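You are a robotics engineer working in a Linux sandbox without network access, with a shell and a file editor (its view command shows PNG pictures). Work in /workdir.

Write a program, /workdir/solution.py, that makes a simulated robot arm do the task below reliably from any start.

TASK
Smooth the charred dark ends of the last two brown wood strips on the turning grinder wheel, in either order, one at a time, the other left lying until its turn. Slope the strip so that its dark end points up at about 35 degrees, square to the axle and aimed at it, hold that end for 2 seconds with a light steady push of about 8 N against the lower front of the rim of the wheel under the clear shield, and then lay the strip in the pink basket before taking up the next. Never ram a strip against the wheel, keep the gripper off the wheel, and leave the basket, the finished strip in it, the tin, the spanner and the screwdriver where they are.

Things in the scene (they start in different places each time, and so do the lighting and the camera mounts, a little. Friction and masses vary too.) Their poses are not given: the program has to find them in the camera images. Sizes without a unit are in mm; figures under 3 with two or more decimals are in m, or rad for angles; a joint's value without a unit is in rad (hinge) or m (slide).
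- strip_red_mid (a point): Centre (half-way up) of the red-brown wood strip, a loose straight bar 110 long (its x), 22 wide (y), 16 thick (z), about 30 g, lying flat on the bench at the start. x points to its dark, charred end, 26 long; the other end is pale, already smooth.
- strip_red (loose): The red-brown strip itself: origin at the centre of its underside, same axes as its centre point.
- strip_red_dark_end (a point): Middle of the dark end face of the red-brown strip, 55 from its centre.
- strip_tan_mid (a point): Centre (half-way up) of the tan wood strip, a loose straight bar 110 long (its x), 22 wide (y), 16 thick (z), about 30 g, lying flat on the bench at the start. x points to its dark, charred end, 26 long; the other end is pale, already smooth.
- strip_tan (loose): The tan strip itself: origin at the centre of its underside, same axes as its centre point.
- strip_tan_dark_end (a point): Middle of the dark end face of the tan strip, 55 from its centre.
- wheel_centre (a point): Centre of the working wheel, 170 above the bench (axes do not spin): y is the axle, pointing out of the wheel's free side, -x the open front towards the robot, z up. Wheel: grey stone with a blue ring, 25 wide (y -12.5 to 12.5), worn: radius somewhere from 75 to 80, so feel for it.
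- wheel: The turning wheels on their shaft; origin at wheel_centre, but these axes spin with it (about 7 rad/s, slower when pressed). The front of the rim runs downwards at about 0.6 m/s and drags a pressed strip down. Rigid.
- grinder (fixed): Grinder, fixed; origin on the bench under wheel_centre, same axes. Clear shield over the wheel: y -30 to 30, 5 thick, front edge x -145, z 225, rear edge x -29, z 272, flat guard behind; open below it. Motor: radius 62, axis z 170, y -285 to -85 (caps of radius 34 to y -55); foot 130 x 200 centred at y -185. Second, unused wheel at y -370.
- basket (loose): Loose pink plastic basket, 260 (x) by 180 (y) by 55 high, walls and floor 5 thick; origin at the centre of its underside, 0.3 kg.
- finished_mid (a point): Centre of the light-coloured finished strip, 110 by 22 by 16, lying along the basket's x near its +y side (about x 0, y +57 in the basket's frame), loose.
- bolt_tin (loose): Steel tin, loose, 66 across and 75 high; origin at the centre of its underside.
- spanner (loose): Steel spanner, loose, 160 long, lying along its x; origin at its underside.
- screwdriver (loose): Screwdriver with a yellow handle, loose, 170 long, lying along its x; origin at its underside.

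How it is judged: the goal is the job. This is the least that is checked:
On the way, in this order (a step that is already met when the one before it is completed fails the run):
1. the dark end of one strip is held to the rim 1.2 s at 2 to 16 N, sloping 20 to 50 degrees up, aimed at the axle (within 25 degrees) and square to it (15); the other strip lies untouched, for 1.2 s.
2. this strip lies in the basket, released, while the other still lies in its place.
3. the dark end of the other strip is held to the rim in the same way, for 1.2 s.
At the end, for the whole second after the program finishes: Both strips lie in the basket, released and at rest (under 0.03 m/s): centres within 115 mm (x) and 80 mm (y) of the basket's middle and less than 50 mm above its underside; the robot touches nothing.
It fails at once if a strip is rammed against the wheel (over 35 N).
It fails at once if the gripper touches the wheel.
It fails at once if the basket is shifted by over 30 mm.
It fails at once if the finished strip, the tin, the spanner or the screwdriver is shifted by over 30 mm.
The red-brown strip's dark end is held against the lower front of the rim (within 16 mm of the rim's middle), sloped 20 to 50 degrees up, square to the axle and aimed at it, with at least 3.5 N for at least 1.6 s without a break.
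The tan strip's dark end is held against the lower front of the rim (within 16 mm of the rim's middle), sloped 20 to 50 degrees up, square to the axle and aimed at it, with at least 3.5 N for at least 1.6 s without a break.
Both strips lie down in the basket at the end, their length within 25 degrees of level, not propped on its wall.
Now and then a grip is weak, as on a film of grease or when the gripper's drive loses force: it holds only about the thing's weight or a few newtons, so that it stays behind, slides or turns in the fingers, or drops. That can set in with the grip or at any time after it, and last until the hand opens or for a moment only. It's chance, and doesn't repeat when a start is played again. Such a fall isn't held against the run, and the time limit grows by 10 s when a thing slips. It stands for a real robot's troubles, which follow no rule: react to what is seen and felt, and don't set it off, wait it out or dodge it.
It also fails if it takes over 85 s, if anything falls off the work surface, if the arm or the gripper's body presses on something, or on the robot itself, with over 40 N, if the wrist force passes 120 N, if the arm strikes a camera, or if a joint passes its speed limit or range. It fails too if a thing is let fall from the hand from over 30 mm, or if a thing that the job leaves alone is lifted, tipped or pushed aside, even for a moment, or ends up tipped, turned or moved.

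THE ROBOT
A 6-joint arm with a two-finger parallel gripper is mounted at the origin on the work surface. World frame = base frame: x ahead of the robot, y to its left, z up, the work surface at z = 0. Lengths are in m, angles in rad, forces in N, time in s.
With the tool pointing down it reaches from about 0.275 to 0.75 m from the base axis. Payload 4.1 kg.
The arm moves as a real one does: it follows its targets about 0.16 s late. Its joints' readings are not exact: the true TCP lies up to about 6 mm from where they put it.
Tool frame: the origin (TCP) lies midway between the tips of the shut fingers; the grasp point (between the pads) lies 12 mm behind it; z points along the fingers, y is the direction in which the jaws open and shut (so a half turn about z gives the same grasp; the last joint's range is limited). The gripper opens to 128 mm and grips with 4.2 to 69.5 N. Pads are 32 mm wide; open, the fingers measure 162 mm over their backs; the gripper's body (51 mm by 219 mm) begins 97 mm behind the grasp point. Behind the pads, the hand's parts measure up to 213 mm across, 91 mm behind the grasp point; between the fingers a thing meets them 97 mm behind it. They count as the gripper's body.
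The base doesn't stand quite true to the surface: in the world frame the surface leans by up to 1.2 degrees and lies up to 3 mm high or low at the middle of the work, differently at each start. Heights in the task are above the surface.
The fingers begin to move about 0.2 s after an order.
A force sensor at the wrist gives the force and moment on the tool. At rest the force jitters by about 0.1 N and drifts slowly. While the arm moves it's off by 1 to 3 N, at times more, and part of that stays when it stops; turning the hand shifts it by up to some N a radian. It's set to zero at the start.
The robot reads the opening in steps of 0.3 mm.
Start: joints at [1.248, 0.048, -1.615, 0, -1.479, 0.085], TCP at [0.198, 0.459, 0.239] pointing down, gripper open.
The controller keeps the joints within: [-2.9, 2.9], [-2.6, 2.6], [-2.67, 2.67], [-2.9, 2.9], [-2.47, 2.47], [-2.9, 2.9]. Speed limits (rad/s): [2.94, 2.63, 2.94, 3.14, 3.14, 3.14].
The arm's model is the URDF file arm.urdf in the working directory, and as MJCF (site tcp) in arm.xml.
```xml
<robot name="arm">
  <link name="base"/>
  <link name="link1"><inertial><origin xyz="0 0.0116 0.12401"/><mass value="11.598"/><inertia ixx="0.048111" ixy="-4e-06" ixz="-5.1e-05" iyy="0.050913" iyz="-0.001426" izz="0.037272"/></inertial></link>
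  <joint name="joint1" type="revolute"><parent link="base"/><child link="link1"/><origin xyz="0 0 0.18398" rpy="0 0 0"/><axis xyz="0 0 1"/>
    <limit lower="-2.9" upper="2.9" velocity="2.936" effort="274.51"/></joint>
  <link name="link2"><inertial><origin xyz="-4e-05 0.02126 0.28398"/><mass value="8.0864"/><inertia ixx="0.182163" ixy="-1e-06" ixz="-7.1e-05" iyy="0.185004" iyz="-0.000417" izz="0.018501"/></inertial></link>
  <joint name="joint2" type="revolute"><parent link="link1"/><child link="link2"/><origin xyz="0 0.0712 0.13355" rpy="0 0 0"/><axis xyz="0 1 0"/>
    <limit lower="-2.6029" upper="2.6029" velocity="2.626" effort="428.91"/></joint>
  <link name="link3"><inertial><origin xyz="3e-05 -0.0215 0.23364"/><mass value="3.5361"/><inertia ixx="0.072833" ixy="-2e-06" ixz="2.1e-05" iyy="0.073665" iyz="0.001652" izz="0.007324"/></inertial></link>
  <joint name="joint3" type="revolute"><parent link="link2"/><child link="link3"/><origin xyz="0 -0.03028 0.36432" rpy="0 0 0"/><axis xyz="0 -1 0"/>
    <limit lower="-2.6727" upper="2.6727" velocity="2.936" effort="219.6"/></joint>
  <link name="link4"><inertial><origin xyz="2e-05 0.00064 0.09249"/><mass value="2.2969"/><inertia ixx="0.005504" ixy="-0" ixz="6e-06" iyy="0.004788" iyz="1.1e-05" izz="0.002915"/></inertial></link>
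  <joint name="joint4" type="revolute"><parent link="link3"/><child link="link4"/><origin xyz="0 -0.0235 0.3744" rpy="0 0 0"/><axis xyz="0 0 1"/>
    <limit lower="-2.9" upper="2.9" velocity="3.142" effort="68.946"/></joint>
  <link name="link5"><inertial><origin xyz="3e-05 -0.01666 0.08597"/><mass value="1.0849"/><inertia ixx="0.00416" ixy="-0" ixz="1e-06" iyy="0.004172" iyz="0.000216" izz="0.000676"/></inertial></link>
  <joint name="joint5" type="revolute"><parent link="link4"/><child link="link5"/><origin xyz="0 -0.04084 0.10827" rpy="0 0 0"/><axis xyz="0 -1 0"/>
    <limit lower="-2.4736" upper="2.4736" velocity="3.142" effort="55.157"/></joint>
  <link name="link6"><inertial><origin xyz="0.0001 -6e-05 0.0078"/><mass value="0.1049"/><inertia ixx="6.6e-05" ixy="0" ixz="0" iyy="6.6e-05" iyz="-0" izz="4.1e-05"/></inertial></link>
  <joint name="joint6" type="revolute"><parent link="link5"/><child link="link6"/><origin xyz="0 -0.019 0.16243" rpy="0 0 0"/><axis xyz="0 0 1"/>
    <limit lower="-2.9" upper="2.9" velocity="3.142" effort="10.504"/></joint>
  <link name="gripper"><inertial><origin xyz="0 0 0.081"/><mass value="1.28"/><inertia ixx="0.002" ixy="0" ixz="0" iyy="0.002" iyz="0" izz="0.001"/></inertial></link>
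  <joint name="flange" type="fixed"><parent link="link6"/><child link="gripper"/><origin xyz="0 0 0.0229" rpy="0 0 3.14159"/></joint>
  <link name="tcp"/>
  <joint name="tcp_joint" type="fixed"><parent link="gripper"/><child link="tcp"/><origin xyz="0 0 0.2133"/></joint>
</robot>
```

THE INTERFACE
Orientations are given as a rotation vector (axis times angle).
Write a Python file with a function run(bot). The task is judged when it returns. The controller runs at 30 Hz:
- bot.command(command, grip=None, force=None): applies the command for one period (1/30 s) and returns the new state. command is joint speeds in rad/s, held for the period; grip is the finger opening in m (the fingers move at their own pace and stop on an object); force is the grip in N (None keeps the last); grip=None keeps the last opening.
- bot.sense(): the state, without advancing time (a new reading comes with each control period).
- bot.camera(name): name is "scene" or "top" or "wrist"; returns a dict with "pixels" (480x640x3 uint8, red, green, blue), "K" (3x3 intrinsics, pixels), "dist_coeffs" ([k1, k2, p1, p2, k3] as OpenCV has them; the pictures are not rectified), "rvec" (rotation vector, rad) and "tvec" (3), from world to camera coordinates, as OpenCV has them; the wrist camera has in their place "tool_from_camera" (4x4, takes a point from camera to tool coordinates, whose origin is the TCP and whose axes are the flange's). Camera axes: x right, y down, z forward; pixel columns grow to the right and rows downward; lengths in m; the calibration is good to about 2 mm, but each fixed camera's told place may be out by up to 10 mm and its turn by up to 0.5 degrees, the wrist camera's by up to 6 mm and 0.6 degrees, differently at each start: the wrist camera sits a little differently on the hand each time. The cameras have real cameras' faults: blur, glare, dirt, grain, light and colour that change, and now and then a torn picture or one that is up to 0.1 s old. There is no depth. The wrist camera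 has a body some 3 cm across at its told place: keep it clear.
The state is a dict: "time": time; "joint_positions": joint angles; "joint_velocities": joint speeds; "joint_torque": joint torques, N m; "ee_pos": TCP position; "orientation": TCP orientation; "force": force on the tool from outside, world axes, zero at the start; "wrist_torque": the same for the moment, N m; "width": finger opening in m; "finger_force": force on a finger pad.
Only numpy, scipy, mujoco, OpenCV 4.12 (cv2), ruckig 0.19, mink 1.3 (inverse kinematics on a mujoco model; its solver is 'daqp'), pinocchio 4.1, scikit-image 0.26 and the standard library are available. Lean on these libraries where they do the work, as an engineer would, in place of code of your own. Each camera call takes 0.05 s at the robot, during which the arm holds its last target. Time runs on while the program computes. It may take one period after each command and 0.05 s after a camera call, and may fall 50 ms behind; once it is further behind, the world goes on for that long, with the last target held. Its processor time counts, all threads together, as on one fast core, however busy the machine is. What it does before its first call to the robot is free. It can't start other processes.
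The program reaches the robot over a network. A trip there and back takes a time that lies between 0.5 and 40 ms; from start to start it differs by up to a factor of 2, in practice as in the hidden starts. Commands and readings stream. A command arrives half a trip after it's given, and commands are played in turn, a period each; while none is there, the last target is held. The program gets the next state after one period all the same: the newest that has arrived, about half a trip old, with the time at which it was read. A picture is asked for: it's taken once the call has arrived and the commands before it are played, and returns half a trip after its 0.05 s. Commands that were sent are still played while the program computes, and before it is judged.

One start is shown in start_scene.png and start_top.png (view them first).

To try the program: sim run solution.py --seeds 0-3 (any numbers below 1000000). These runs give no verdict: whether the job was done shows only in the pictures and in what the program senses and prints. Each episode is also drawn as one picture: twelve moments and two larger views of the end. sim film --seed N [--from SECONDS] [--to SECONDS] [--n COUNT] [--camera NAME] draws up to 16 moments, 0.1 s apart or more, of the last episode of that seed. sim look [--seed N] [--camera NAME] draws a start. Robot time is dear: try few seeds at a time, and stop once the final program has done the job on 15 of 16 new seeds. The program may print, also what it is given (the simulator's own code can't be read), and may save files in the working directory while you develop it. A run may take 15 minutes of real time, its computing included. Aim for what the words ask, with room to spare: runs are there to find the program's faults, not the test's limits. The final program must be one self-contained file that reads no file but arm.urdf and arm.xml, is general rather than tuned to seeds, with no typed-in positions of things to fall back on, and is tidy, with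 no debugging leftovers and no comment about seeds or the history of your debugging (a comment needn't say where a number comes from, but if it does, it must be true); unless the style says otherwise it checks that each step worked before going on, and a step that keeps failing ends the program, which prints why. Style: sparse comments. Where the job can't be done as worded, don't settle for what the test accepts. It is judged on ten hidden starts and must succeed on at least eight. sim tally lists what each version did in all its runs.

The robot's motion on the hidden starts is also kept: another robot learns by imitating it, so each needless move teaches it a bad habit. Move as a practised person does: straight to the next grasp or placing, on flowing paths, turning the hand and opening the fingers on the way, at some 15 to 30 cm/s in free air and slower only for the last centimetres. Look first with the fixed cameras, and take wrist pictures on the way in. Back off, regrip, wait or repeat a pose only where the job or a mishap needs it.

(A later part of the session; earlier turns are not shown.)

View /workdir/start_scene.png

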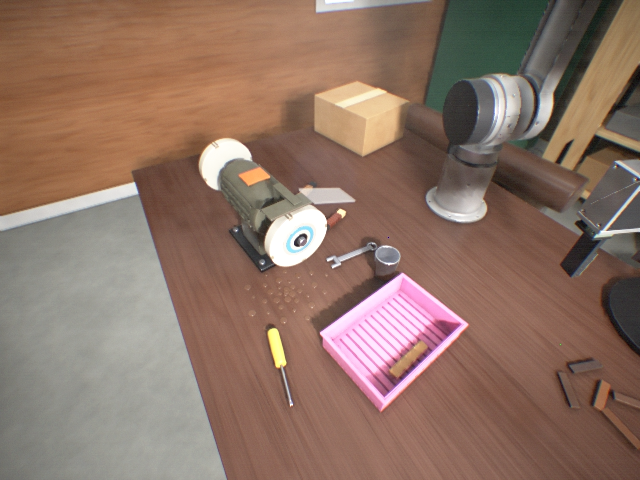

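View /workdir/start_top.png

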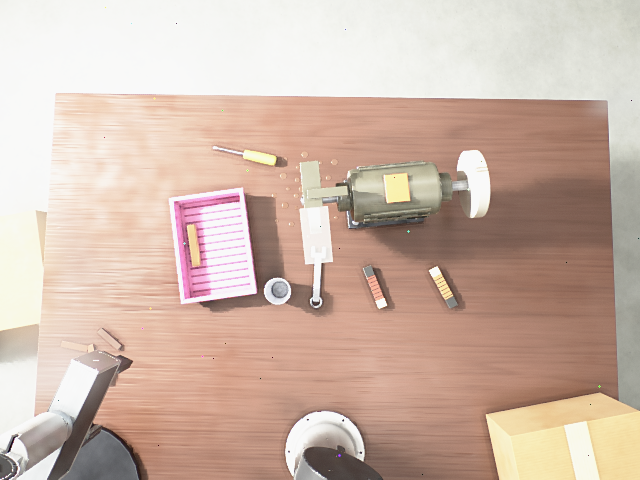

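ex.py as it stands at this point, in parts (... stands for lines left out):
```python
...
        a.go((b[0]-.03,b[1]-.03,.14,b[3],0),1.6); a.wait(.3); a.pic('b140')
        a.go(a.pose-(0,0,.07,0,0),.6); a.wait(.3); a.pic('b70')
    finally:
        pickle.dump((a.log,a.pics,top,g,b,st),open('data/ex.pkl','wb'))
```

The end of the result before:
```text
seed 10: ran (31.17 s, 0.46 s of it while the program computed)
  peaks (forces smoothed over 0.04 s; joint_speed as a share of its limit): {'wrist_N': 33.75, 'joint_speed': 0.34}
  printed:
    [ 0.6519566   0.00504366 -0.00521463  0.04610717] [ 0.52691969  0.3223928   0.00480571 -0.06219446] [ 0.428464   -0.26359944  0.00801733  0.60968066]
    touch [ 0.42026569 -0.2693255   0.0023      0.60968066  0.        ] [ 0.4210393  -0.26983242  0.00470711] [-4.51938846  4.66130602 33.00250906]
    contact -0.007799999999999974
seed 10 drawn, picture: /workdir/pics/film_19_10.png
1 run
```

```bash
cd /workdir; cp data/ex.pkl data/ex10.pkl; cat > a1.py <<'E'
import pickle,cv2,numpy as np
np.set_printoptions(linewidth=200,suppress=True,precision=4)
log,pics,top,g,b,st=pickle.load(open('data/ex.pkl','rb'))
im=[]
for t,sh,s,t0 in pics:
    print(t,round(t0,3),round(s['time'],3),s['ee_pos'],s['width'])
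    if t!='moving': im.append(cv2.putText(sh['pixels'][...,::-1].copy(),t,(5,20),0,.7,(0,255,0),2))
cv2.imwrite('z1.png',np.vstack([np.hstack(im[i:i+3]) for i in range(1,13,3)]))
try:
    import matplotlib; print('mpl')
except Exception as e: print(e)
for l in log[::3]: print('%.2f'%l['time'],l['p'][:3]*1e3//.1/10,((l['ee_pos']-l['p'][:3])*1e3).round(1),l['force'].round(1),'%.1f %.0f'%(l['width']*1e3,l['finger_force']))
E
python a1.py
```

View /workdir/z1.png

View /workdir/pics/film_19_10.png

```text
start 0.0 0.075 [0.1981 0.4585 0.2378] 0.128582
h120 4.517 4.608 [ 0.4295 -0.2635  0.1218] 0.059987
moving 4.808 4.908 [ 0.4305 -0.2646  0.1133] 0.059987
moving 5.108 5.2 [ 0.4297 -0.2643  0.098 ] 0.059987
moving 5.4 5.492 [ 0.4298 -0.2644  0.0832] 0.059987
moving 5.692 5.783 [ 0.4298 -0.2644  0.0682] 0.059987
h60 6.383 6.475 [ 0.4292 -0.264   0.0608] 0.059987
h20 7.475 7.575 [ 0.4212 -0.2699  0.0211] 0.059987
pre 10.542 10.633 [ 0.4207 -0.2696  0.0075] 0.059987
closed 11.633 11.725 [ 0.421  -0.2698  0.0079] 0.021789
lifted 12.725 12.825 [ 0.4207 -0.2696  0.0773] 0.021789
via 15.125 15.217 [ 0.4426 -0.0045  0.0855] 0.021789
s35 16.617 16.708 [ 0.5112 -0.0015  0.0596] 0.021789
s22 17.608 17.708 [ 0.5216 -0.0009  0.0664] 0.021789
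contact 23.675 23.767 [ 0.5442 -0.0001  0.0818] 0.021789
b140 28.767 28.858 [0.4968 0.2921 0.1413] 0.021789
b70 29.758 29.858 [0.4979 0.2931 0.0716] 0.021789
No module named 'matplotlib'
0.65 [198.2 458.  237.7] [-0.2  0.4  0. ] [-0.   0.  -0.1] 128.6 0
0.75 [200.9 452.1 237.4] [-2.9  6.3  0.3] [0.1 0.2 0. ] 128.6 0
0.85 [206.4 439.6 236.9] [-7.7 17.5  0.6] [-0.3  0.9 -0.1] 128.6 0
0.95 [214.4 421.6 236.1] [-12.6  28.7   0.8] [-0.2  1.  -0.6] 117.0 0
1.05 [224.6 398.8 235.1] [-16.7  37.8   1.2] [ 0.   0.7 -0.2] 96.8 0
1.15 [236.5 372.1 234. ] [-20.2  45.5   2.1] [-0.4  0.3  0.8] 75.9 0
1.25 [249.8 342.3 232.7] [-23.1  52.2   2.9] [ 0.1  1.3 -0.6] 62.1 0
1.35 [264.  310.3 231.3] [-25.1  57.6   3.3] [-0.2  1.1  0.1] 60.3 0
1.45 [278.9 276.8 229.8] [-26.6  61.2   3.6] [-0.1  0.1 -0.1] 60.0 0
1.55 [294.  242.9 228.3] [-27.4  63.1   3.8] [-0.2  0.5 -0.9] 60.0 0
1.65 [309.1 209.1 226.9] [-27.5  63.6   4. ] [-0.2  1.2 -0.3] 60.0 0
1.75 [323.6 176.5 225.5] [-27.   62.4   4.1] [-0.3  1.3  0.7] 60.0 0
1.85 [337.2 145.9 224.1] [-25.7  59.6   4. ] [ 0.3  0.6 -0. ] 60.0 0
1.95 [349.6 118.1 222.9] [-23.8  55.2   3.9] [-0.4  1.3 -0.3] 60.0 0
2.05 [360.4  93.9 221.9] [-21.7  48.9   3.6] [ 0.8  1.3 -0.2] 60.0 0
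2.15 [369.2  74.2 221. ] [-18.6  41.1   3.1] [1.9 0.5 0.3] 60.0 0
2.25 [375.6  59.8 220.4] [-15.   31.7   2.4] [1.2 0.5 0.1] 60.0 0
2.35 [379.2  51.6 220. ] [-10.4  20.8   1.7] [ 1.6  0.2 -0.3] 60.0 0
2.45 [380.   49.5 219.8] [-5.3  9.2  1. ] [0.7 0.3 0.4] 60.0 0
2.55 [380.9  43.8 218. ] [-2.8  7.7  2.4] [1.2 0.3 0.4] 60.0 0
2.65 [382.7  31.9 214.2] [-2.8 16.6  5.8] [ 0.8  1.6 -0.1] 60.0 0
2.75 [385.4  14.8 208.7] [-3.4 27.7 10. ] [ 0.6  1.9 -0.6] 60.0 0
2.85 [388.7  -6.6 201.9] [-4.3 37.  13.3] [0.4 2.2 0.2] 60.0 0
2.95 [392.5 -31.4 194. ] [-5.4 44.3 15.6] [0.7 2.5 0. ] 60.0 0
3.05 [396.7 -58.6 185.3] [-6.3 49.9 17.4] [ 0.8  2.1 -0.9] 60.0 0
3.15 [401.2 -87.3 176.2] [-6.8 53.7 18.7] [-0.3  0.4  0.3] 60.0 0
3.25 [ 405.7 -116.6  166.8] [-7.6 55.7 19. ] [-0.1  1.8 -0.2] 60.0 0
3.35 [ 410.2 -145.7  157.6] [-7.8 56.1 18.9] [ 0.4  1.  -1.2] 60.0 0
3.45 [ 414.5 -173.5  148.7] [-7.7 54.7 18.5] [ 1.   0.7 -0.5] 60.0 0
3.55 [ 418.5 -199.2  140.5] [-7.2 51.6 17.4] [ 0.5  0.9 -1.1] 60.0 0
3.65 [ 421.9 -221.8  133.3] [-6.6 46.7 15.7] [0.9 0.6 0. ] 60.0 0
3.75 [ 424.8 -240.4  127.4] [-5.7 40.1 13.3] [ 1.3 -0.4  1.4] 60.0 0
3.85 [ 426.9 -254.2  123. ] [-4.6 31.7 10.4] [ 0.6 -0.8  0.4] 60.0 0
3.95 [ 428.2 -262.1  120.5] [-3.1 21.6  6.9] [0.9 0.4 0.3] 60.0 0
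4.05 [ 428.4 -263.6  119.9] [-1.4 10.1  3. ] [ 0.8  0.4 -0.7] 60.0 0
4.15 [ 428.4 -263.6  119.9] [-0.4  3.   0.5] [ 0.4  0.3 -0.3] 60.0 0
4.25 [ 428.4 -263.6  119.9] [0.1 1.1 0.4] [0.3 0.8 0.1] 60.0 0
4.35 [ 428.4 -263.6  119.9] [0.5 0.9 1.1] [ 0.2  1.  -0.1] 60.0 0
4.45 [ 428.4 -263.6  119.9] [0.8 0.7 1.6] [ 0.3  0.6 -0.1] 60.0 0
4.64 [ 428.4 -263.6  117.4] [1.  0.  4.2] [ 0.1  0.7 -0.1] 60.0 0
4.74 [ 428.4 -263.6  109.9] [ 1.1 -0.3 11. ] [-0.   0.9  0. ] 60.0 0
4.94 [ 428.4 -263.6  102.4] [ 1.3 -0.7  8.2] [0.9 1.1 0.1] 60.0 0
5.04 [ 428.4 -263.6   94.9] [-0.7  0.3  9.7] [-0.3  0.3 -0.3] 60.0 0
5.23 [ 428.4 -263.6   87.4] [ 1.2 -0.7  8.5] [ 0.4  0.3 -0.1] 60.0 0
5.33 [ 428.4 -263.6   79.9] [-0.  -0.1 10.8] [ 0.3  0.6 -0. ] 60.0 0
5.53 [ 428.4 -263.6   72.4] [ 1.2 -0.7  8.5] [ 0.6  0.8 -0.2] 60.0 0
5.62 [ 428.4 -263.6   64.9] [-0.1 -0.  10.6] [-0.3  1.1 -0.2] 60.0 0
5.82 [ 428.4 -263.6   59.9] [ 1.3 -0.7  6.1] [ 0.6  0.4 -0.4] 60.0 0
5.92 [ 428.4 -263.6   59.9] [-0.3  0.1  0.9] [ 0.4  1.1 -0.3] 60.0 0
6.02 [ 428.4 -263.6   59.9] [-0.4  0.1 -0.3] [0.4 0.9 0.1] 60.0 0
6.12 [ 428.4 -263.6   59.9] [ 0.1 -0.1  0. ] [ 0.3  0.7 -0.2] 60.0 0
6.22 [ 428.4 -263.6   59.9] [ 0.5 -0.3  0.5] [ 0.1  0.7 -0.1] 60.0 0
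6.32 [ 428.4 -263.6   59.9] [ 0.7 -0.4  0.8] [ 0.4  0.8 -0.2] 60.0 0
6.51 [ 428.3 -263.7   59.6] [ 0.8 -0.4  1.1] [ 0.2  0.9 -0.1] 60.0 0
6.61 [ 427.4 -264.4   54.9] [1.8 0.2 5.9] [0.  1.  0.1] 60.0 0
6.71 [ 425.7 -265.6   46.5] [ 4.5  0.6 13.8] [0.7 0.6 0.7] 60.0 0
6.81 [ 423.6 -267.    36.6] [ 6.3  0.9 19.3] [0.8 0.6 1.1] 60.0 0
6.91 [ 421.8 -268.3   27.5] [ 5.4  1.5 19.2] [0.2 0.7 0.6] 60.0 0
7.01 [ 420.5 -269.2   21.3] [ 3.   1.8 14.2] [ 0.1  0.8 -0.4] 60.0 0
7.11 [ 420.2 -269.4   20. ] [0.6 1.2 6.2] [ 0.2  0.6 -1.1] 60.0 0
7.21 [ 420.2 -269.4   20. ] [-0.7  0.5  0.9] [ 0.4  0.4 -0.9] 60.0 0
7.31 [ 420.2 -269.4   20. ] [-0.1 -0.   0.1] [0.6 0.4 0.4] 60.0 0
7.41 [ 420.2 -269.4   20. ] [ 0.5 -0.4  0.6] [0.2 0.8 0.3] 60.0 0
7.61 [ 420.2 -269.4   19.7] [ 1.  -0.6  1.4] [0.  0.7 0.1] 60.0 0
7.71 [ 420.2 -269.4   18.7] [ 1.  -0.6  2.3] [0.  0.7 0.2] 60.0 0
7.81 [ 420.2 -269.4   17.8] [ 1.4 -0.8  3.1] [0.3 0.9 0. ] 60.0 0
7.91 [ 420.2 -269.4   16.9] [ 1.5 -0.9  3.3] [0.1 0.5 0.2] 60.0 0
8.01 [ 420.2 -269.4   16. ] [ 1.2 -0.7  2.8] [0.1 0.5 0.1] 60.0 0
8.11 [ 420.2 -269.4   15.1] [ 0.8 -0.5  2.4] [0.  1.  0.1] 60.0 0
8.21 [ 420.2 -269.4   14.2] [ 0.7 -0.5  2.3] [0.1 0.8 0.1] 60.0 0
8.31 [ 420.2 -269.4   13.3] [ 0.8 -0.5  2.4] [0.4 0.7 0.7] 60.0 0
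8.41 [ 420.2 -269.4   12.4] [ 0.8 -0.5  2.4] [0.2 0.8 0.2] 60.0 0
8.51 [ 420.2 -269.4   11.5] [ 0.8 -0.5  2.4] [0.5 0.6 0.1] 60.0 0
8.61 [ 420.2 -269.4   10.6] [ 0.7 -0.5  2.4] [0.1 0.7 0.7] 60.0 0
8.71 [ 420.2 -269.4    9.7] [ 0.7 -0.5  2.3] [0.2 0.9 0.1] 60.0 0
8.81 [ 420.2 -269.4    8.8] [ 0.7 -0.5  2.3] [-0.   0.5 -0.2] 60.0 0
8.91 [ 420.2 -269.4    7.9] [ 0.7 -0.5  2.3] [-0.1  0.6  0.1] 60.0 0
9.01 [ 420.2 -269.4    7. ] [ 0.7 -0.5  2.3] [0.3 0.8 0.2] 60.0 0
9.11 [ 420.2 -269.4    6.1] [ 0.8 -0.5  2.4] [0.5 0.5 0.2] 60.0 0
9.21 [ 420.2 -269.4    5.2] [ 0.7 -0.5  2.3] [ 0.2  0.5 -0.1] 60.0 0
9.31 [ 420.2 -269.4    4.3] [ 0.7 -0.5  2.3] [ 0.2  0.5 -0.4] 60.0 0
9.41 [ 420.2 -269.4    3.4] [ 0.7 -0.5  2.3] [ 0.2  0.5 -0. ] 60.0 0
9.51 [ 420.2 -269.4    2.5] [ 0.7 -0.5  2.3] [0.4 0.6 0.9] 60.0 1
9.61 [ 420.2 -269.4    2.2] [ 0.8 -0.5  2.5] [-2.7  3.6 25.2] 60.0 13
9.71 [ 420.2 -269.4    2.2] [ 0.8 -0.5  2.4] [-3.8  4.1 32.4] 60.0 16
9.81 [ 420.2 -269.4    2.2] [ 0.7 -0.5  2.4] [-4.5  4.7 32.9] 60.0 17
9.91 [ 420.2 -269.4    2.2] [ 0.8 -0.5  2.4] [-4.4  4.4 33. ] 60.0 17
10.01 [ 420.2 -269.4    2.2] [ 0.8 -0.5  2.5] [-4.5  4.6 33.1] 60.0 17
10.11 [ 420.2 -269.4    3.5] [ 0.8 -0.5  1.1] [-4.5  4.5 33. ] 60.0 17
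10.21 [ 420.2 -269.4    6.9] [ 0.8 -0.6 -2.2] [-3.7  4.1 30.3] 60.0 15
10.31 [ 420.2 -269.4    7.2] [ 0.8 -0.5 -2.2] [ 0.2  0.8 -0.7] 60.0 0
10.41 [ 420.2 -269.4    7.2] [ 0.5 -0.3 -1.2] [ 0.4  0.9 -0.2] 60.0 0
10.51 [ 420.2 -269.4    7.2] [ 0.3 -0.3 -0.2] [ 0.2  0.6 -0.2] 60.0 0
10.70 [ 420.2 -269.4    7.2] [ 0.6 -0.4  0.4] [ 0.2  0.8 -0.2] 60.0 0
10.80 [ 420.2 -269.4    7.2] [ 0.6 -0.4  0.4] [0.3 0.7 0.1] 60.0 0
10.90 [ 420.2 -269.4    7.2] [ 0.6 -0.4  0.5] [ 0.3  0.7 -0. ] 58.4 0
11.00 [ 420.2 -269.4    7.2] [ 0.6 -0.4  0.5] [ 0.2  0.9 -0. ] 42.0 0
11.10 [ 420.2 -269.4    7.2] [ 0.7 -0.4  0.5] [0.4 0.9 2.3] 21.8 32
11.20 [ 420.2 -269.4    7.2] [ 0.7 -0.4  0.6] [ 0.3  0.7 -0.4] 21.8 50
11.30 [ 420.2 -269.4    7.2] [ 0.7 -0.5  0.6] [ 0.3  0.7 -0.4] 21.8 50
11.40 [ 420.2 -269.4    7.2] [ 0.7 -0.5  0.7] [ 0.2  0.7 -0.4] 21.8 50
11.50 [ 420.2 -269.4    7.2] [ 0.7 -0.4  0.6] [ 0.2  0.7 -0.4] 21.8 50
11.60 [ 420.2 -269.4    7.2] [ 0.7 -0.4  0.6] [ 0.3  0.8 -0.4] 21.8 50
11.79 [ 420.2 -269.4    9. ] [ 0.7 -0.4 -1.1] [ 0.3  0.8 -0.5] 21.8 50
11.89 [ 420.2 -269.4   17.3] [ 0.5 -0.3 -9.2] [ 0.2  0.8 -0.8] 21.8 50
11.99 [ 420.2 -269.4   30. ] [ -0.5   0.2 -19.3] [ 0.5  0.5 -1.5] 21.8 50
12.09 [ 420.2 -269.4   44.7] [ -0.8   0.4 -25.7] [ 0.1  0.8 -1.2] 21.8 50
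12.19 [ 420.2 -269.4   59.1] [  0.2  -0.1 -26.3] [ 1.   0.1 -0.5] 21.8 50
12.29 [ 420.2 -269.4   70.6] [  1.6  -0.9 -21.7] [ 0.2 -0.4 -0.5] 21.8 50
12.39 [ 420.2 -269.4   76.8] [  2.5  -1.4 -13.4] [0.1 0.9 0.1] 21.8 50
12.49 [ 420.2 -269.4   77.2] [ 2.6 -1.4 -3.7] [0.1 0.4 0.5] 21.8 50
12.59 [ 420.2 -269.4   77.2] [ 2.3 -1.3  0.7] [0.5 0.6 0.3] 21.8 50
12.69 [ 420.2 -269.4   77.2] [ 1.1 -0.7  0.6] [ 0.6  0.7 -0.8] 21.8 50
12.89 [ 420.3 -268.5   77.3] [ 0.3 -1.1 -0.1] [ 0.5  0.6 -0.2] 21.8 50
12.99 [ 420.6 -264.2   77.4] [-0.2 -5.4 -0.2] [ 0.5  0.3 -0.2] 21.8 50
13.09 [ 421.3 -256.5   77.6] [ -0.9 -11.2  -0.6] [ 0.2  0.5 -0.4] 21.8 50
13.19 [ 422.2 -245.9   77.9] [ -1.2 -16.9  -0.8] [ 0.2  0.5 -0.4] 21.8 50
13.29 [ 423.2 -232.9   78.3] [ -1.5 -21.9  -0.7] [ 0.5  0.2 -0.6] 21.8 50
13.39 [ 424.5 -217.7   78.7] [ -1.7 -26.1  -0.3] [0.2 0.5 0.1] 21.8 50
13.49 [ 425.9 -200.8   79.2] [ -1.8 -29.8  -0.1] [ 0.8  0.6 -0.1] 21.8 50
13.59 [ 427.4 -182.5   79.7] [ -2.  -32.8  -0. ] [ 0.7 -0.4 -0.5] 21.8 50
13.69 [ 429.  -163.3   80.2] [ -2.2 -35.   -0.1] [ 0.6  1.  -0.5] 21.8 50
13.79 [ 430.6 -143.6   80.8] [ -2.4 -36.4  -0.1] [ 0.2  0.3 -0.8] 21.8 50
13.89 [ 432.3 -123.8   81.4] [ -2.4 -37.2  -0.1] [ 1.   1.5 -1.4] 21.8 50
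13.99 [ 433.9 -104.3   81.9] [ -2.5 -37.1  -0. ] [ 0.1  1.4 -0.6] 21.8 50
14.09 [435.5 -85.3  82.5] [ -2.5 -36.4   0.1] [ 0.8  0.8 -0.1] 21.8 50
14.19 [436.9 -67.5  83. ] [ -2.4 -34.4   0.2] [ 1.   0.4 -0.8] 21.8 50
14.29 [438.3 -51.1  83.4] [ -2.3 -32.    0.3] [0.6 1.6 0. ] 21.8 50
14.39 [439.5 -36.6  83.8] [ -2.1 -28.9   0.5] [ 0.1  1.4 -0.5] 21.8 50
14.49 [440.5 -24.3  84.2] [ -1.9 -24.9   0.6] [ 1.   1.2 -1.1] 21.8 50
14.59 [441.3 -14.7  84.5] [ -1.7 -20.2   0.7] [ 1.8  1.2 -0.8] 21.8 50
14.69 [441.9  -8.1  84.6] [ -1.4 -14.6   0.9] [ 1.3  1.9 -0.8] 21.8 50
14.79 [442.1  -4.9  84.7] [-1.  -8.2  0.9] [ 0.5  1.8 -1.5] 21.8 50
14.89 [442.1  -4.7  84.7] [-0.7 -1.9  0.9] [ 1.7  1.6 -0.7] 21.8 50
14.99 [442.1  -4.7  84.7] [-0.4  0.9  1. ] [ 1.3  1.6 -0.7] 21.8 50
15.09 [442.1  -4.7  84.7] [0.2 0.7 1.1] [ 2.   1.2 -0.3] 21.8 50
15.28 [443.   -4.6  84.4] [-0.4 -0.1  0.9] [ 1.6  1.2 -0.5] 21.8 50
15.38 [447.2  -4.5  82.8] [-4.1 -0.3  2.6] [ 1.   1.2 -0.6] 21.8 50
15.48 [454.1  -4.1  80. ] [-7.7 -0.5  6. ] [1.4 1.2 0. ] 21.8 50
15.58 [462.8  -3.7  76.6] [-11.5  -0.8   8.1] [1.8 1.  0.3] 21.8 50
15.68 [472.7  -3.3  72.7] [-15.   -1.2   8.7] [0.5 0.7 0.5] 21.8 50
15.78 [482.9  -2.8  68.7] [-16.8  -1.4   8.9] [ 1.5  0.6 -0.3] 21.8 50
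15.88 [492.5  -2.4  64.9] [-16.9  -1.5   8.8] [ 2.   0.8 -0.6] 21.8 50
15.98 [500.7  -2.   61.7] [-15.6  -1.5   7.8] [1.4 0.9 0.3] 21.8 50
16.08 [506.8  -1.7  59.3] [-12.9  -1.4   6.1] [2.1 0.5 0. ] 21.8 50
16.18 [509.9  -1.6  58.1] [-8.8 -1.3  3.5] [ 2.   0.5 -0.1] 21.8 50
16.28 [510.1  -1.5  58. ] [-4.3 -1.   0.4] [ 2.3  1.1 -0.6] 21.8 50
16.38 [510.1  -1.5  58. ] [-2.1 -0.9 -1.2] [ 1.7  1.1 -0.8] 21.8 50
16.48 [510.1  -1.5  58. ] [-0.3 -0.5 -0.1] [ 1.8  1.2 -0.5] 21.8 50
16.58 [510.1  -1.5  58. ] [ 0.7 -0.2  1. ] [ 1.8  1.1 -0.4] 21.8 50
16.77 [510.6  -1.5  58.4] [0.5 0.1 1.2] [ 1.6  1.  -0.4] 21.8 50
16.88 [512.9  -1.4  59.9] [-1.7 -0.  -0.4] [ 1.5  1.1 -0.4] 21.8 50
16.98 [515.9  -1.3  62.1] [-3.7 -0.1 -1.8] [ 1.6  0.8 -0.5] 21.8 50
17.07 [518.9  -1.1  64.2] [-4.4  0.  -2.4] [ 1.5  1.5 -0.4] 21.8 50
17.18 [520.6  -1.1  65.4] [-2.9  0.4 -1.5] [1.2 1.1 0.1] 21.8 50
17.27 [520.7  -1.1  65.5] [-0.2  0.4  0.2] [ 1.6  1.3 -0.1] 21.8 50
17.38 [520.7  -1.1  65.5] [0.9 0.3 0.8] [ 1.7  1.1 -0.2] 21.8 50
17.48 [520.7  -1.1  65.5] [0.8 0.2 0.7] [ 1.8  1.  -0.6] 21.8 50
17.57 [520.7  -1.1  65.5] [0.8 0.1 0.8] [ 1.8  1.1 -0.7] 21.8 50
17.77 [521.1  -1.   65.7] [0.5 0.1 0.7] [ 1.7  1.1 -0.7] 21.8 50
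17.88 [521.6  -1.   66. ] [-0.   0.1  0.4] [ 1.8  1.1 -0.7] 21.8 50
17.98 [522.   -1.   66.4] [-0.6 -0.   0. ] [ 1.7  0.9 -0.6] 21.8 50
18.07 [522.5  -1.   66.7] [-0.5 -0.   0.2] [ 1.5  1.1 -0.5] 21.8 50
18.18 [523.   -1.   67.1] [-0.1  0.   0.5] [ 1.6  1.  -0.6] 21.8 50
18.27 [523.5  -0.9  67.4] [-0.   0.   0.4] [ 1.6  1.  -0.5] 21.8 50
18.38 [524.   -0.9  67.8] [-0.2  0.   0.2] [ 1.6  1.  -0.4] 21.8 50
18.48 [524.5  -0.9  68.1] [-0.3  0.   0.2] [ 1.6  1.1 -0.5] 21.8 50
18.57 [525.   -0.9  68.4] [-0.2  0.   0.3] [ 1.3  1.  -0.7] 21.8 50
18.68 [525.5  -0.8  68.8] [-0.1  0.   0.3] [ 1.5  1.  -0.5] 21.8 50
18.77 [526.   -0.8  69.1] [-0.1  0.   0.3] [ 1.5  1.  -0.7] 21.8 50
18.88 [526.5  -0.8  69.5] [-0.2  0.   0.3] [ 1.6  1.2 -0.4] 21.8 50
18.98 [527.   -0.8  69.8] [-0.1  0.   0.3] [ 1.4  1.1 -0.6] 21.8 50
19.07 [527.4  -0.7  70.2] [-0.2  0.   0.3] [ 1.4  1.2 -0.3] 21.8 50
19.18 [527.9  -0.7  70.5] [-0.1  0.   0.3] [ 1.3  1.1 -0.5] 21.8 50
19.27 [528.4  -0.7  70.9] [-0.1  0.   0.3] [ 1.7  1.3 -0.5] 21.8 50
19.38 [528.9  -0.7  71.2] [-0.1  0.   0.3] [ 1.7  1.1 -0.6] 21.8 50
19.48 [529.4  -0.7  71.5] [-0.2  0.   0.3] [ 1.7  1.1 -0.2] 21.8 50
19.57 [529.9  -0.6  71.9] [-0.1  0.   0.3] [ 1.7  1.  -0.5] 21.8 50
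19.68 [530.4  -0.6  72.2] [-0.2  0.   0.3] [ 1.5  1.2 -0.5] 21.8 50
19.77 [530.9  -0.6  72.6] [-0.1  0.   0.3] [ 1.5  1.2 -0.5] 21.8 50
19.88 [531.4  -0.6  72.9] [-0.2 -0.   0.2] [ 1.5  1.2 -0.3] 21.8 50
19.98 [531.9  -0.5  73.3] [-0.2  0.   0.3] [ 1.4  0.8 -0.4] 21.8 50
20.07 [532.4  -0.5  73.6] [-0.1  0.   0.3] [ 1.6  1.1 -0.6] 21.8 50
20.18 [532.8  -0.5  74. ] [-0.2  0.   0.3] [ 1.7  1.2 -0.5] 21.8 50
20.27 [533.3  -0.5  74.3] [-0.2  0.   0.2] [ 1.9  1.3 -0.4] 21.8 50
20.38 [533.8  -0.5  74.6] [-0.1 -0.   0.3] [ 1.7  1.  -0.6] 21.8 50
20.48 [534.3  -0.4  75. ] [-0.2  0.   0.3] [ 1.5  0.9 -0.3] 21.8 50
20.57 [534.8  -0.4  75.3] [-0.2  0.   0.3] [ 1.5  1.1 -0.1] 21.8 50
20.68 [535.3  -0.4  75.7] [-0.2  0.   0.3] [ 1.6  1.2 -0.5] 21.8 50
20.77 [535.8  -0.4  76. ] [-0.2  0.   0.3] [ 1.6  1.  -0.7] 21.8 50
20.88 [536.3  -0.3  76.4] [-0.2  0.   0.3] [ 1.6  0.9 -0.5] 21.8 50
20.98 [536.8  -0.3  76.7] [-0.2  0.   0.3] [ 1.8  0.9 -0.6] 21.8 50
21.07 [537.3  -0.3  77.1] [-0.1 -0.   0.3] [ 1.5  1.  -0.4] 21.8 50
21.18 [537.8  -0.3  77.4] [-0.2  0.   0.3] [ 1.6  1.1 -0.5] 21.8 50
21.27 [538.2  -0.3  77.7] [-0.1  0.   0.3] [ 1.5  0.9 -0.3] 21.8 50
21.38 [538.7  -0.2  78.1] [-0.2  0.   0.3] [ 1.6  1.  -0.6] 21.8 50
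21.48 [539.2  -0.2  78.4] [-0.2  0.   0.3] [ 1.9  1.1 -0.7] 21.8 50
21.57 [539.7  -0.2  78.8] [-0.2  0.   0.3] [ 1.8  1.1 -0.5] 21.8 50
21.68 [540.2  -0.2  79.1] [-0.1  0.   0.3] [ 1.6  1.2 -0.4] 21.8 50
21.77 [540.7  -0.1  79.5] [-0.2  0.   0.3] [ 1.7  1.  -0.6] 21.8 50
21.88 [541.2  -0.1  79.8] [-0.2  0.   0.3] [ 1.7  1.  -0.5] 21.8 50
21.98 [541.7  -0.1  80.2] [-0.2  0.   0.3] [ 1.5  0.9 -0.3] 21.8 50
22.07 [542.2  -0.1  80.5] [-0.1  0.   0.3] [ 1.5  0.9 -0.6] 21.8 50
22.18 [542.7   0.   80.8] [-0.2  0.   0.3] [ 1.8  0.9 -0.4] 21.8 50
22.27 [543.2   0.   81.2] [-0.2  0.   0.3] [ 1.8  1.2 -0.4] 21.8 50
22.38 [543.6   0.   81.5] [-0.2 -0.   0.3] [ 1.5  1.2 -0.2] 21.8 50
22.48 [544.1   0.   81.9] [-0.3  0.   0.2] [ 0.9  1.  -1.2] 21.8 50
22.57 [544.6   0.   82.2] [-0.7 -0.  -0.2] [ 0.2  1.  -2.1] 21.8 50
22.68 [545.1   0.1  82.6] [-1.1 -0.1 -0.7] [-0.9  1.  -3.4] 21.8 50
22.77 [545.1   0.1  82.6] [-1.  -0.1 -0.7] [-2.5  1.  -5.2] 21.8 50
22.88 [545.1   0.1  82.6] [-0.9 -0.2 -0.7] [-4.1  0.7 -6.6] 21.8 50
22.98 [545.1   0.1  82.6] [-1.  -0.1 -0.8] [-4.   1.  -6.5] 21.8 50
23.07 [545.1   0.1  82.6] [-0.9 -0.1 -0.8] [-4.   0.9 -6.3] 21.8 50
23.18 [545.1   0.1  82.6] [-0.9 -0.1 -0.8] [-4.   0.8 -6.5] 21.8 50
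23.27 [545.1   0.1  82.6] [-1.  -0.2 -0.8] [-4.1  1.  -6.3] 21.8 50
23.38 [545.1   0.1  82.6] [-0.9 -0.2 -0.8] [-4.   0.9 -6.4] 21.8 50
23.48 [545.1   0.1  82.6] [-0.9 -0.1 -0.8] [-4.1  0.9 -6.3] 21.8 50
23.57 [545.1   0.1  82.6] [-0.9 -0.1 -0.8] [-4.   0.8 -6.5] 21.8 50
23.68 [545.1   0.1  82.6] [-0.9 -0.1 -0.8] [-4.   0.8 -6.4] 21.8 50
23.87 [545.1   0.1  82.6] [-1.  -0.2 -0.8] [-4.1  0.9 -6.4] 21.8 50
23.97 [545.1   0.1  82.6] [-0.9 -0.2 -0.8] [-4.2  0.8 -6.5] 21.8 50
24.07 [545.1   0.1  82.6] [-1.  -0.1 -0.8] [-4.1  0.9 -6.4] 21.8 50
24.17 [545.1   0.1  82.6] [-1.  -0.1 -0.8] [-4.   0.9 -6.4] 21.8 50
24.27 [545.1   0.1  82.6] [-1.  -0.1 -0.8] [-4.   0.9 -6.4] 21.8 50
24.37 [545.2   0.1  82.6] [-1.  -0.2 -0.8] [-4.2  0.9 -6.6] 21.8 50
24.47 [545.2   0.1  82.6] [-1.  -0.2 -0.8] [-4.2  0.9 -6.4] 21.8 50
24.57 [545.2   0.1  82.6] [-1.  -0.2 -0.8] [-4.2  0.9 -6.5] 21.8 50
24.67 [545.2   0.1  82.6] [-1.  -0.2 -0.8] [-4.3  0.9 -6.5] 21.8 50
24.77 [545.2   0.1  82.6] [-1.  -0.1 -0.8] [-4.2  0.9 -6.4] 21.8 50
24.87 [545.2   0.1  82.6] [-1.  -0.2 -0.8] [-4.1  0.9 -6.5] 21.8 50
24.97 [545.2   0.1  82.6] [-1.  -0.2 -0.8] [-4.2  1.  -6.6] 21.8 50
25.07 [545.2   0.1  82.6] [-1.  -0.1 -0.8] [-4.1  1.1 -6.5] 21.8 50
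25.17 [545.2   0.1  82.6] [-1.  -0.2 -0.8] [-4.2  1.1 -6.5] 21.8 50
25.27 [545.2   0.1  82.6] [-1.  -0.2 -0.8] [-4.2  0.9 -6.6] 21.8 50
25.37 [542.9   0.   81. ] [ 1.3 -0.   0.8] [-4.1  0.8 -6.5] 21.8 50
25.47 [537.1  -0.3  77. ] [7.  0.2 4.8] [-2.2  0.9 -4.4] 21.8 50
25.57 [529.7  -0.6  71.7] [14.2  0.6 10. ] [2.8 1.2 0.1] 21.8 50
25.67 [522.2  -1.   66.5] [16.2  0.4 11.8] [ 1.9  1.2 -0.3] 21.8 50
25.77 [516.5  -1.3  62.5] [13.1  0.2  9.7] [ 1.6  1.  -0.1] 21.8 50
25.87 [514.2  -1.4  60.9] [7.4 0.1 5.9] [ 2.   1.4 -0.7] 21.8 50
25.97 [512.2  -1.5  62.9] [4.3 0.1 0.3] [ 1.5  1.  -0.7] 21.8 50
26.07 [506.7  -1.7  68.6] [ 7.3  0.2 -6.4] [2.4 1.7 0. ] 21.8 50
26.17 [498.6  -2.1  76.8] [ 10.4   0.2 -14.5] [ 1.8  0.7 -1.1] 21.8 50
26.27 [488.8  -2.5  86.9] [ 14.5   0.6 -19.3] [ 1.1  1.  -1.2] 21.8 50
26.37 [478.2  -3.   97.8] [ 18.4   0.9 -20.4] [ 1.8  0.8 -1.1] 21.8 50
26.47 [467.5  -3.5 108.7] [ 21.    1.1 -19.5] [ 1.3  0.8 -0.6] 21.8 50
26.57 [457.7  -4.  118.8] [ 21.6   1.1 -17.4] [ 2.6  0.6 -0.8] 21.8 50
26.67 [449.6  -4.3 127.1] [ 20.2   1.1 -14.3] [ 1.8  1.2 -0.4] 21.8 50
26.77 [444.1  -4.6 132.7] [ 16.7   1.  -10.2] [1.6 0.6 0.9] 21.8 50
26.87 [442.1  -4.7 134.7] [11.5  0.8 -4.7] [ 1.1  0.2 -0.8] 21.8 50
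26.97 [442.7  -1.3 134.8] [ 6.3 -2.7  0.2] [ 0.8  1.  -0.1] 21.8 50
27.07 [444.5   8.1 135. ] [  1.9 -11.9   1.3] [1.5 0.2 0.1] 21.8 50
27.17 [447.2  22.7 135.2] [ -3.3 -22.1   0.1] [1.2 0.8 0. ] 21.8 50
27.27 [450.7  41.7 135.6] [ -6.1 -31.3  -0.1] [ 1.2  0.8 -1.3] 21.8 50
27.37 [454.8  64.2 135.9] [ -7.2 -38.5   0.2] [ 1.1  1.2 -0.9] 21.8 50
27.47 [459.4  89.3 136.4] [ -8.1 -44.1   0.3] [1.3 1.1 0.3] 21.8 50
27.57 [464.4 116.1 136.9] [ -9.  -48.3   0.1] [1.1 0.3 0.4] 21.8 50
27.67 [469.5 143.8 137.3] [ -9.6 -50.7  -0. ] [0.8 0.5 0.1] 21.8 50
27.77 [474.6 171.5 137.8] [ -9.7 -51.5  -0.1] [ 0.5  0.6 -0. ] 21.8 50
27.87 [479.5 198.4 138.3] [ -9.3 -51.3  -0. ] [ 1.2  1.1 -0.3] 21.8 50
27.97 [484.2 223.5 138.7] [ -8.8 -48.8  -0.1] [ 1.2  0.8 -1. ] 21.8 50
28.07 [488.3 245.9 139.1] [ -8.1 -44.7  -0.3] [ 1.   1.3 -0.6] 21.8 50
28.17 [491.8 264.9 139.5] [ -7.  -38.9  -0.4] [1.3 0.8 1. ] 21.8 50
28.27 [494.5 279.6 139.7] [ -5.6 -31.5  -0.6] [ 1.5  1.8 -0.4] 21.8 50
28.37 [496.3 289.  139.9] [ -3.8 -22.4  -0.7] [ 1.2  1.8 -1.1] 21.8 50
28.47 [496.9 292.3 139.9] [ -1.8 -11.7  -0.8] [ 1.6  1.7 -0.4] 21.8 50
28.57 [496.9 292.3 139.9] [-0.1 -3.  -0.8] [ 1.8  2.2 -0.3] 21.8 50
28.67 [496.9 292.3 139.9] [ 0.2 -0.5 -0.6] [ 1.2  1.6 -0.8] 21.8 50
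28.77 [496.9 292.3 139.9] [-0.2 -0.5  0.3] [ 1.   1.  -0.8] 21.8 50
28.96 [496.9 292.3 134.8] [ 0.  -0.1  6.8] [ 1.1  1.1 -0.4] 21.8 50
29.06 [496.9 292.3 121.8] [ 0.6  0.3 19.1] [ 1.   0.7 -0.3] 21.8 50
29.16 [496.9 292.3 105. ] [ 2.4  1.5 30.3] [1.9 1.2 0.3] 21.8 50
29.26 [496.9 292.3  88.1] [ 2.   1.3 33.2] [1.  1.5 0.2] 21.8 50
29.36 [496.9 292.3  75.1] [ 0.1  0.1 27.5] [ 0.9  1.3 -0.1] 21.8 50
29.46 [496.9 292.3  69.9] [-1.3 -0.9 15.3] [ 2.   1.2 -1.7] 21.8 50
29.56 [496.9 292.3  69.9] [-1.8 -1.2  3.5] [ 1.2  1.3 -1.6] 21.8 50
29.66 [496.9 292.3  69.9] [-1.1 -0.8 -0.3] [ 0.8  1.1 -1.2] 21.8 50
29.76 [496.9 292.3  69.9] [0.2 0.2 0.5] [ 0.9  0.7 -0.5] 21.8 50
```

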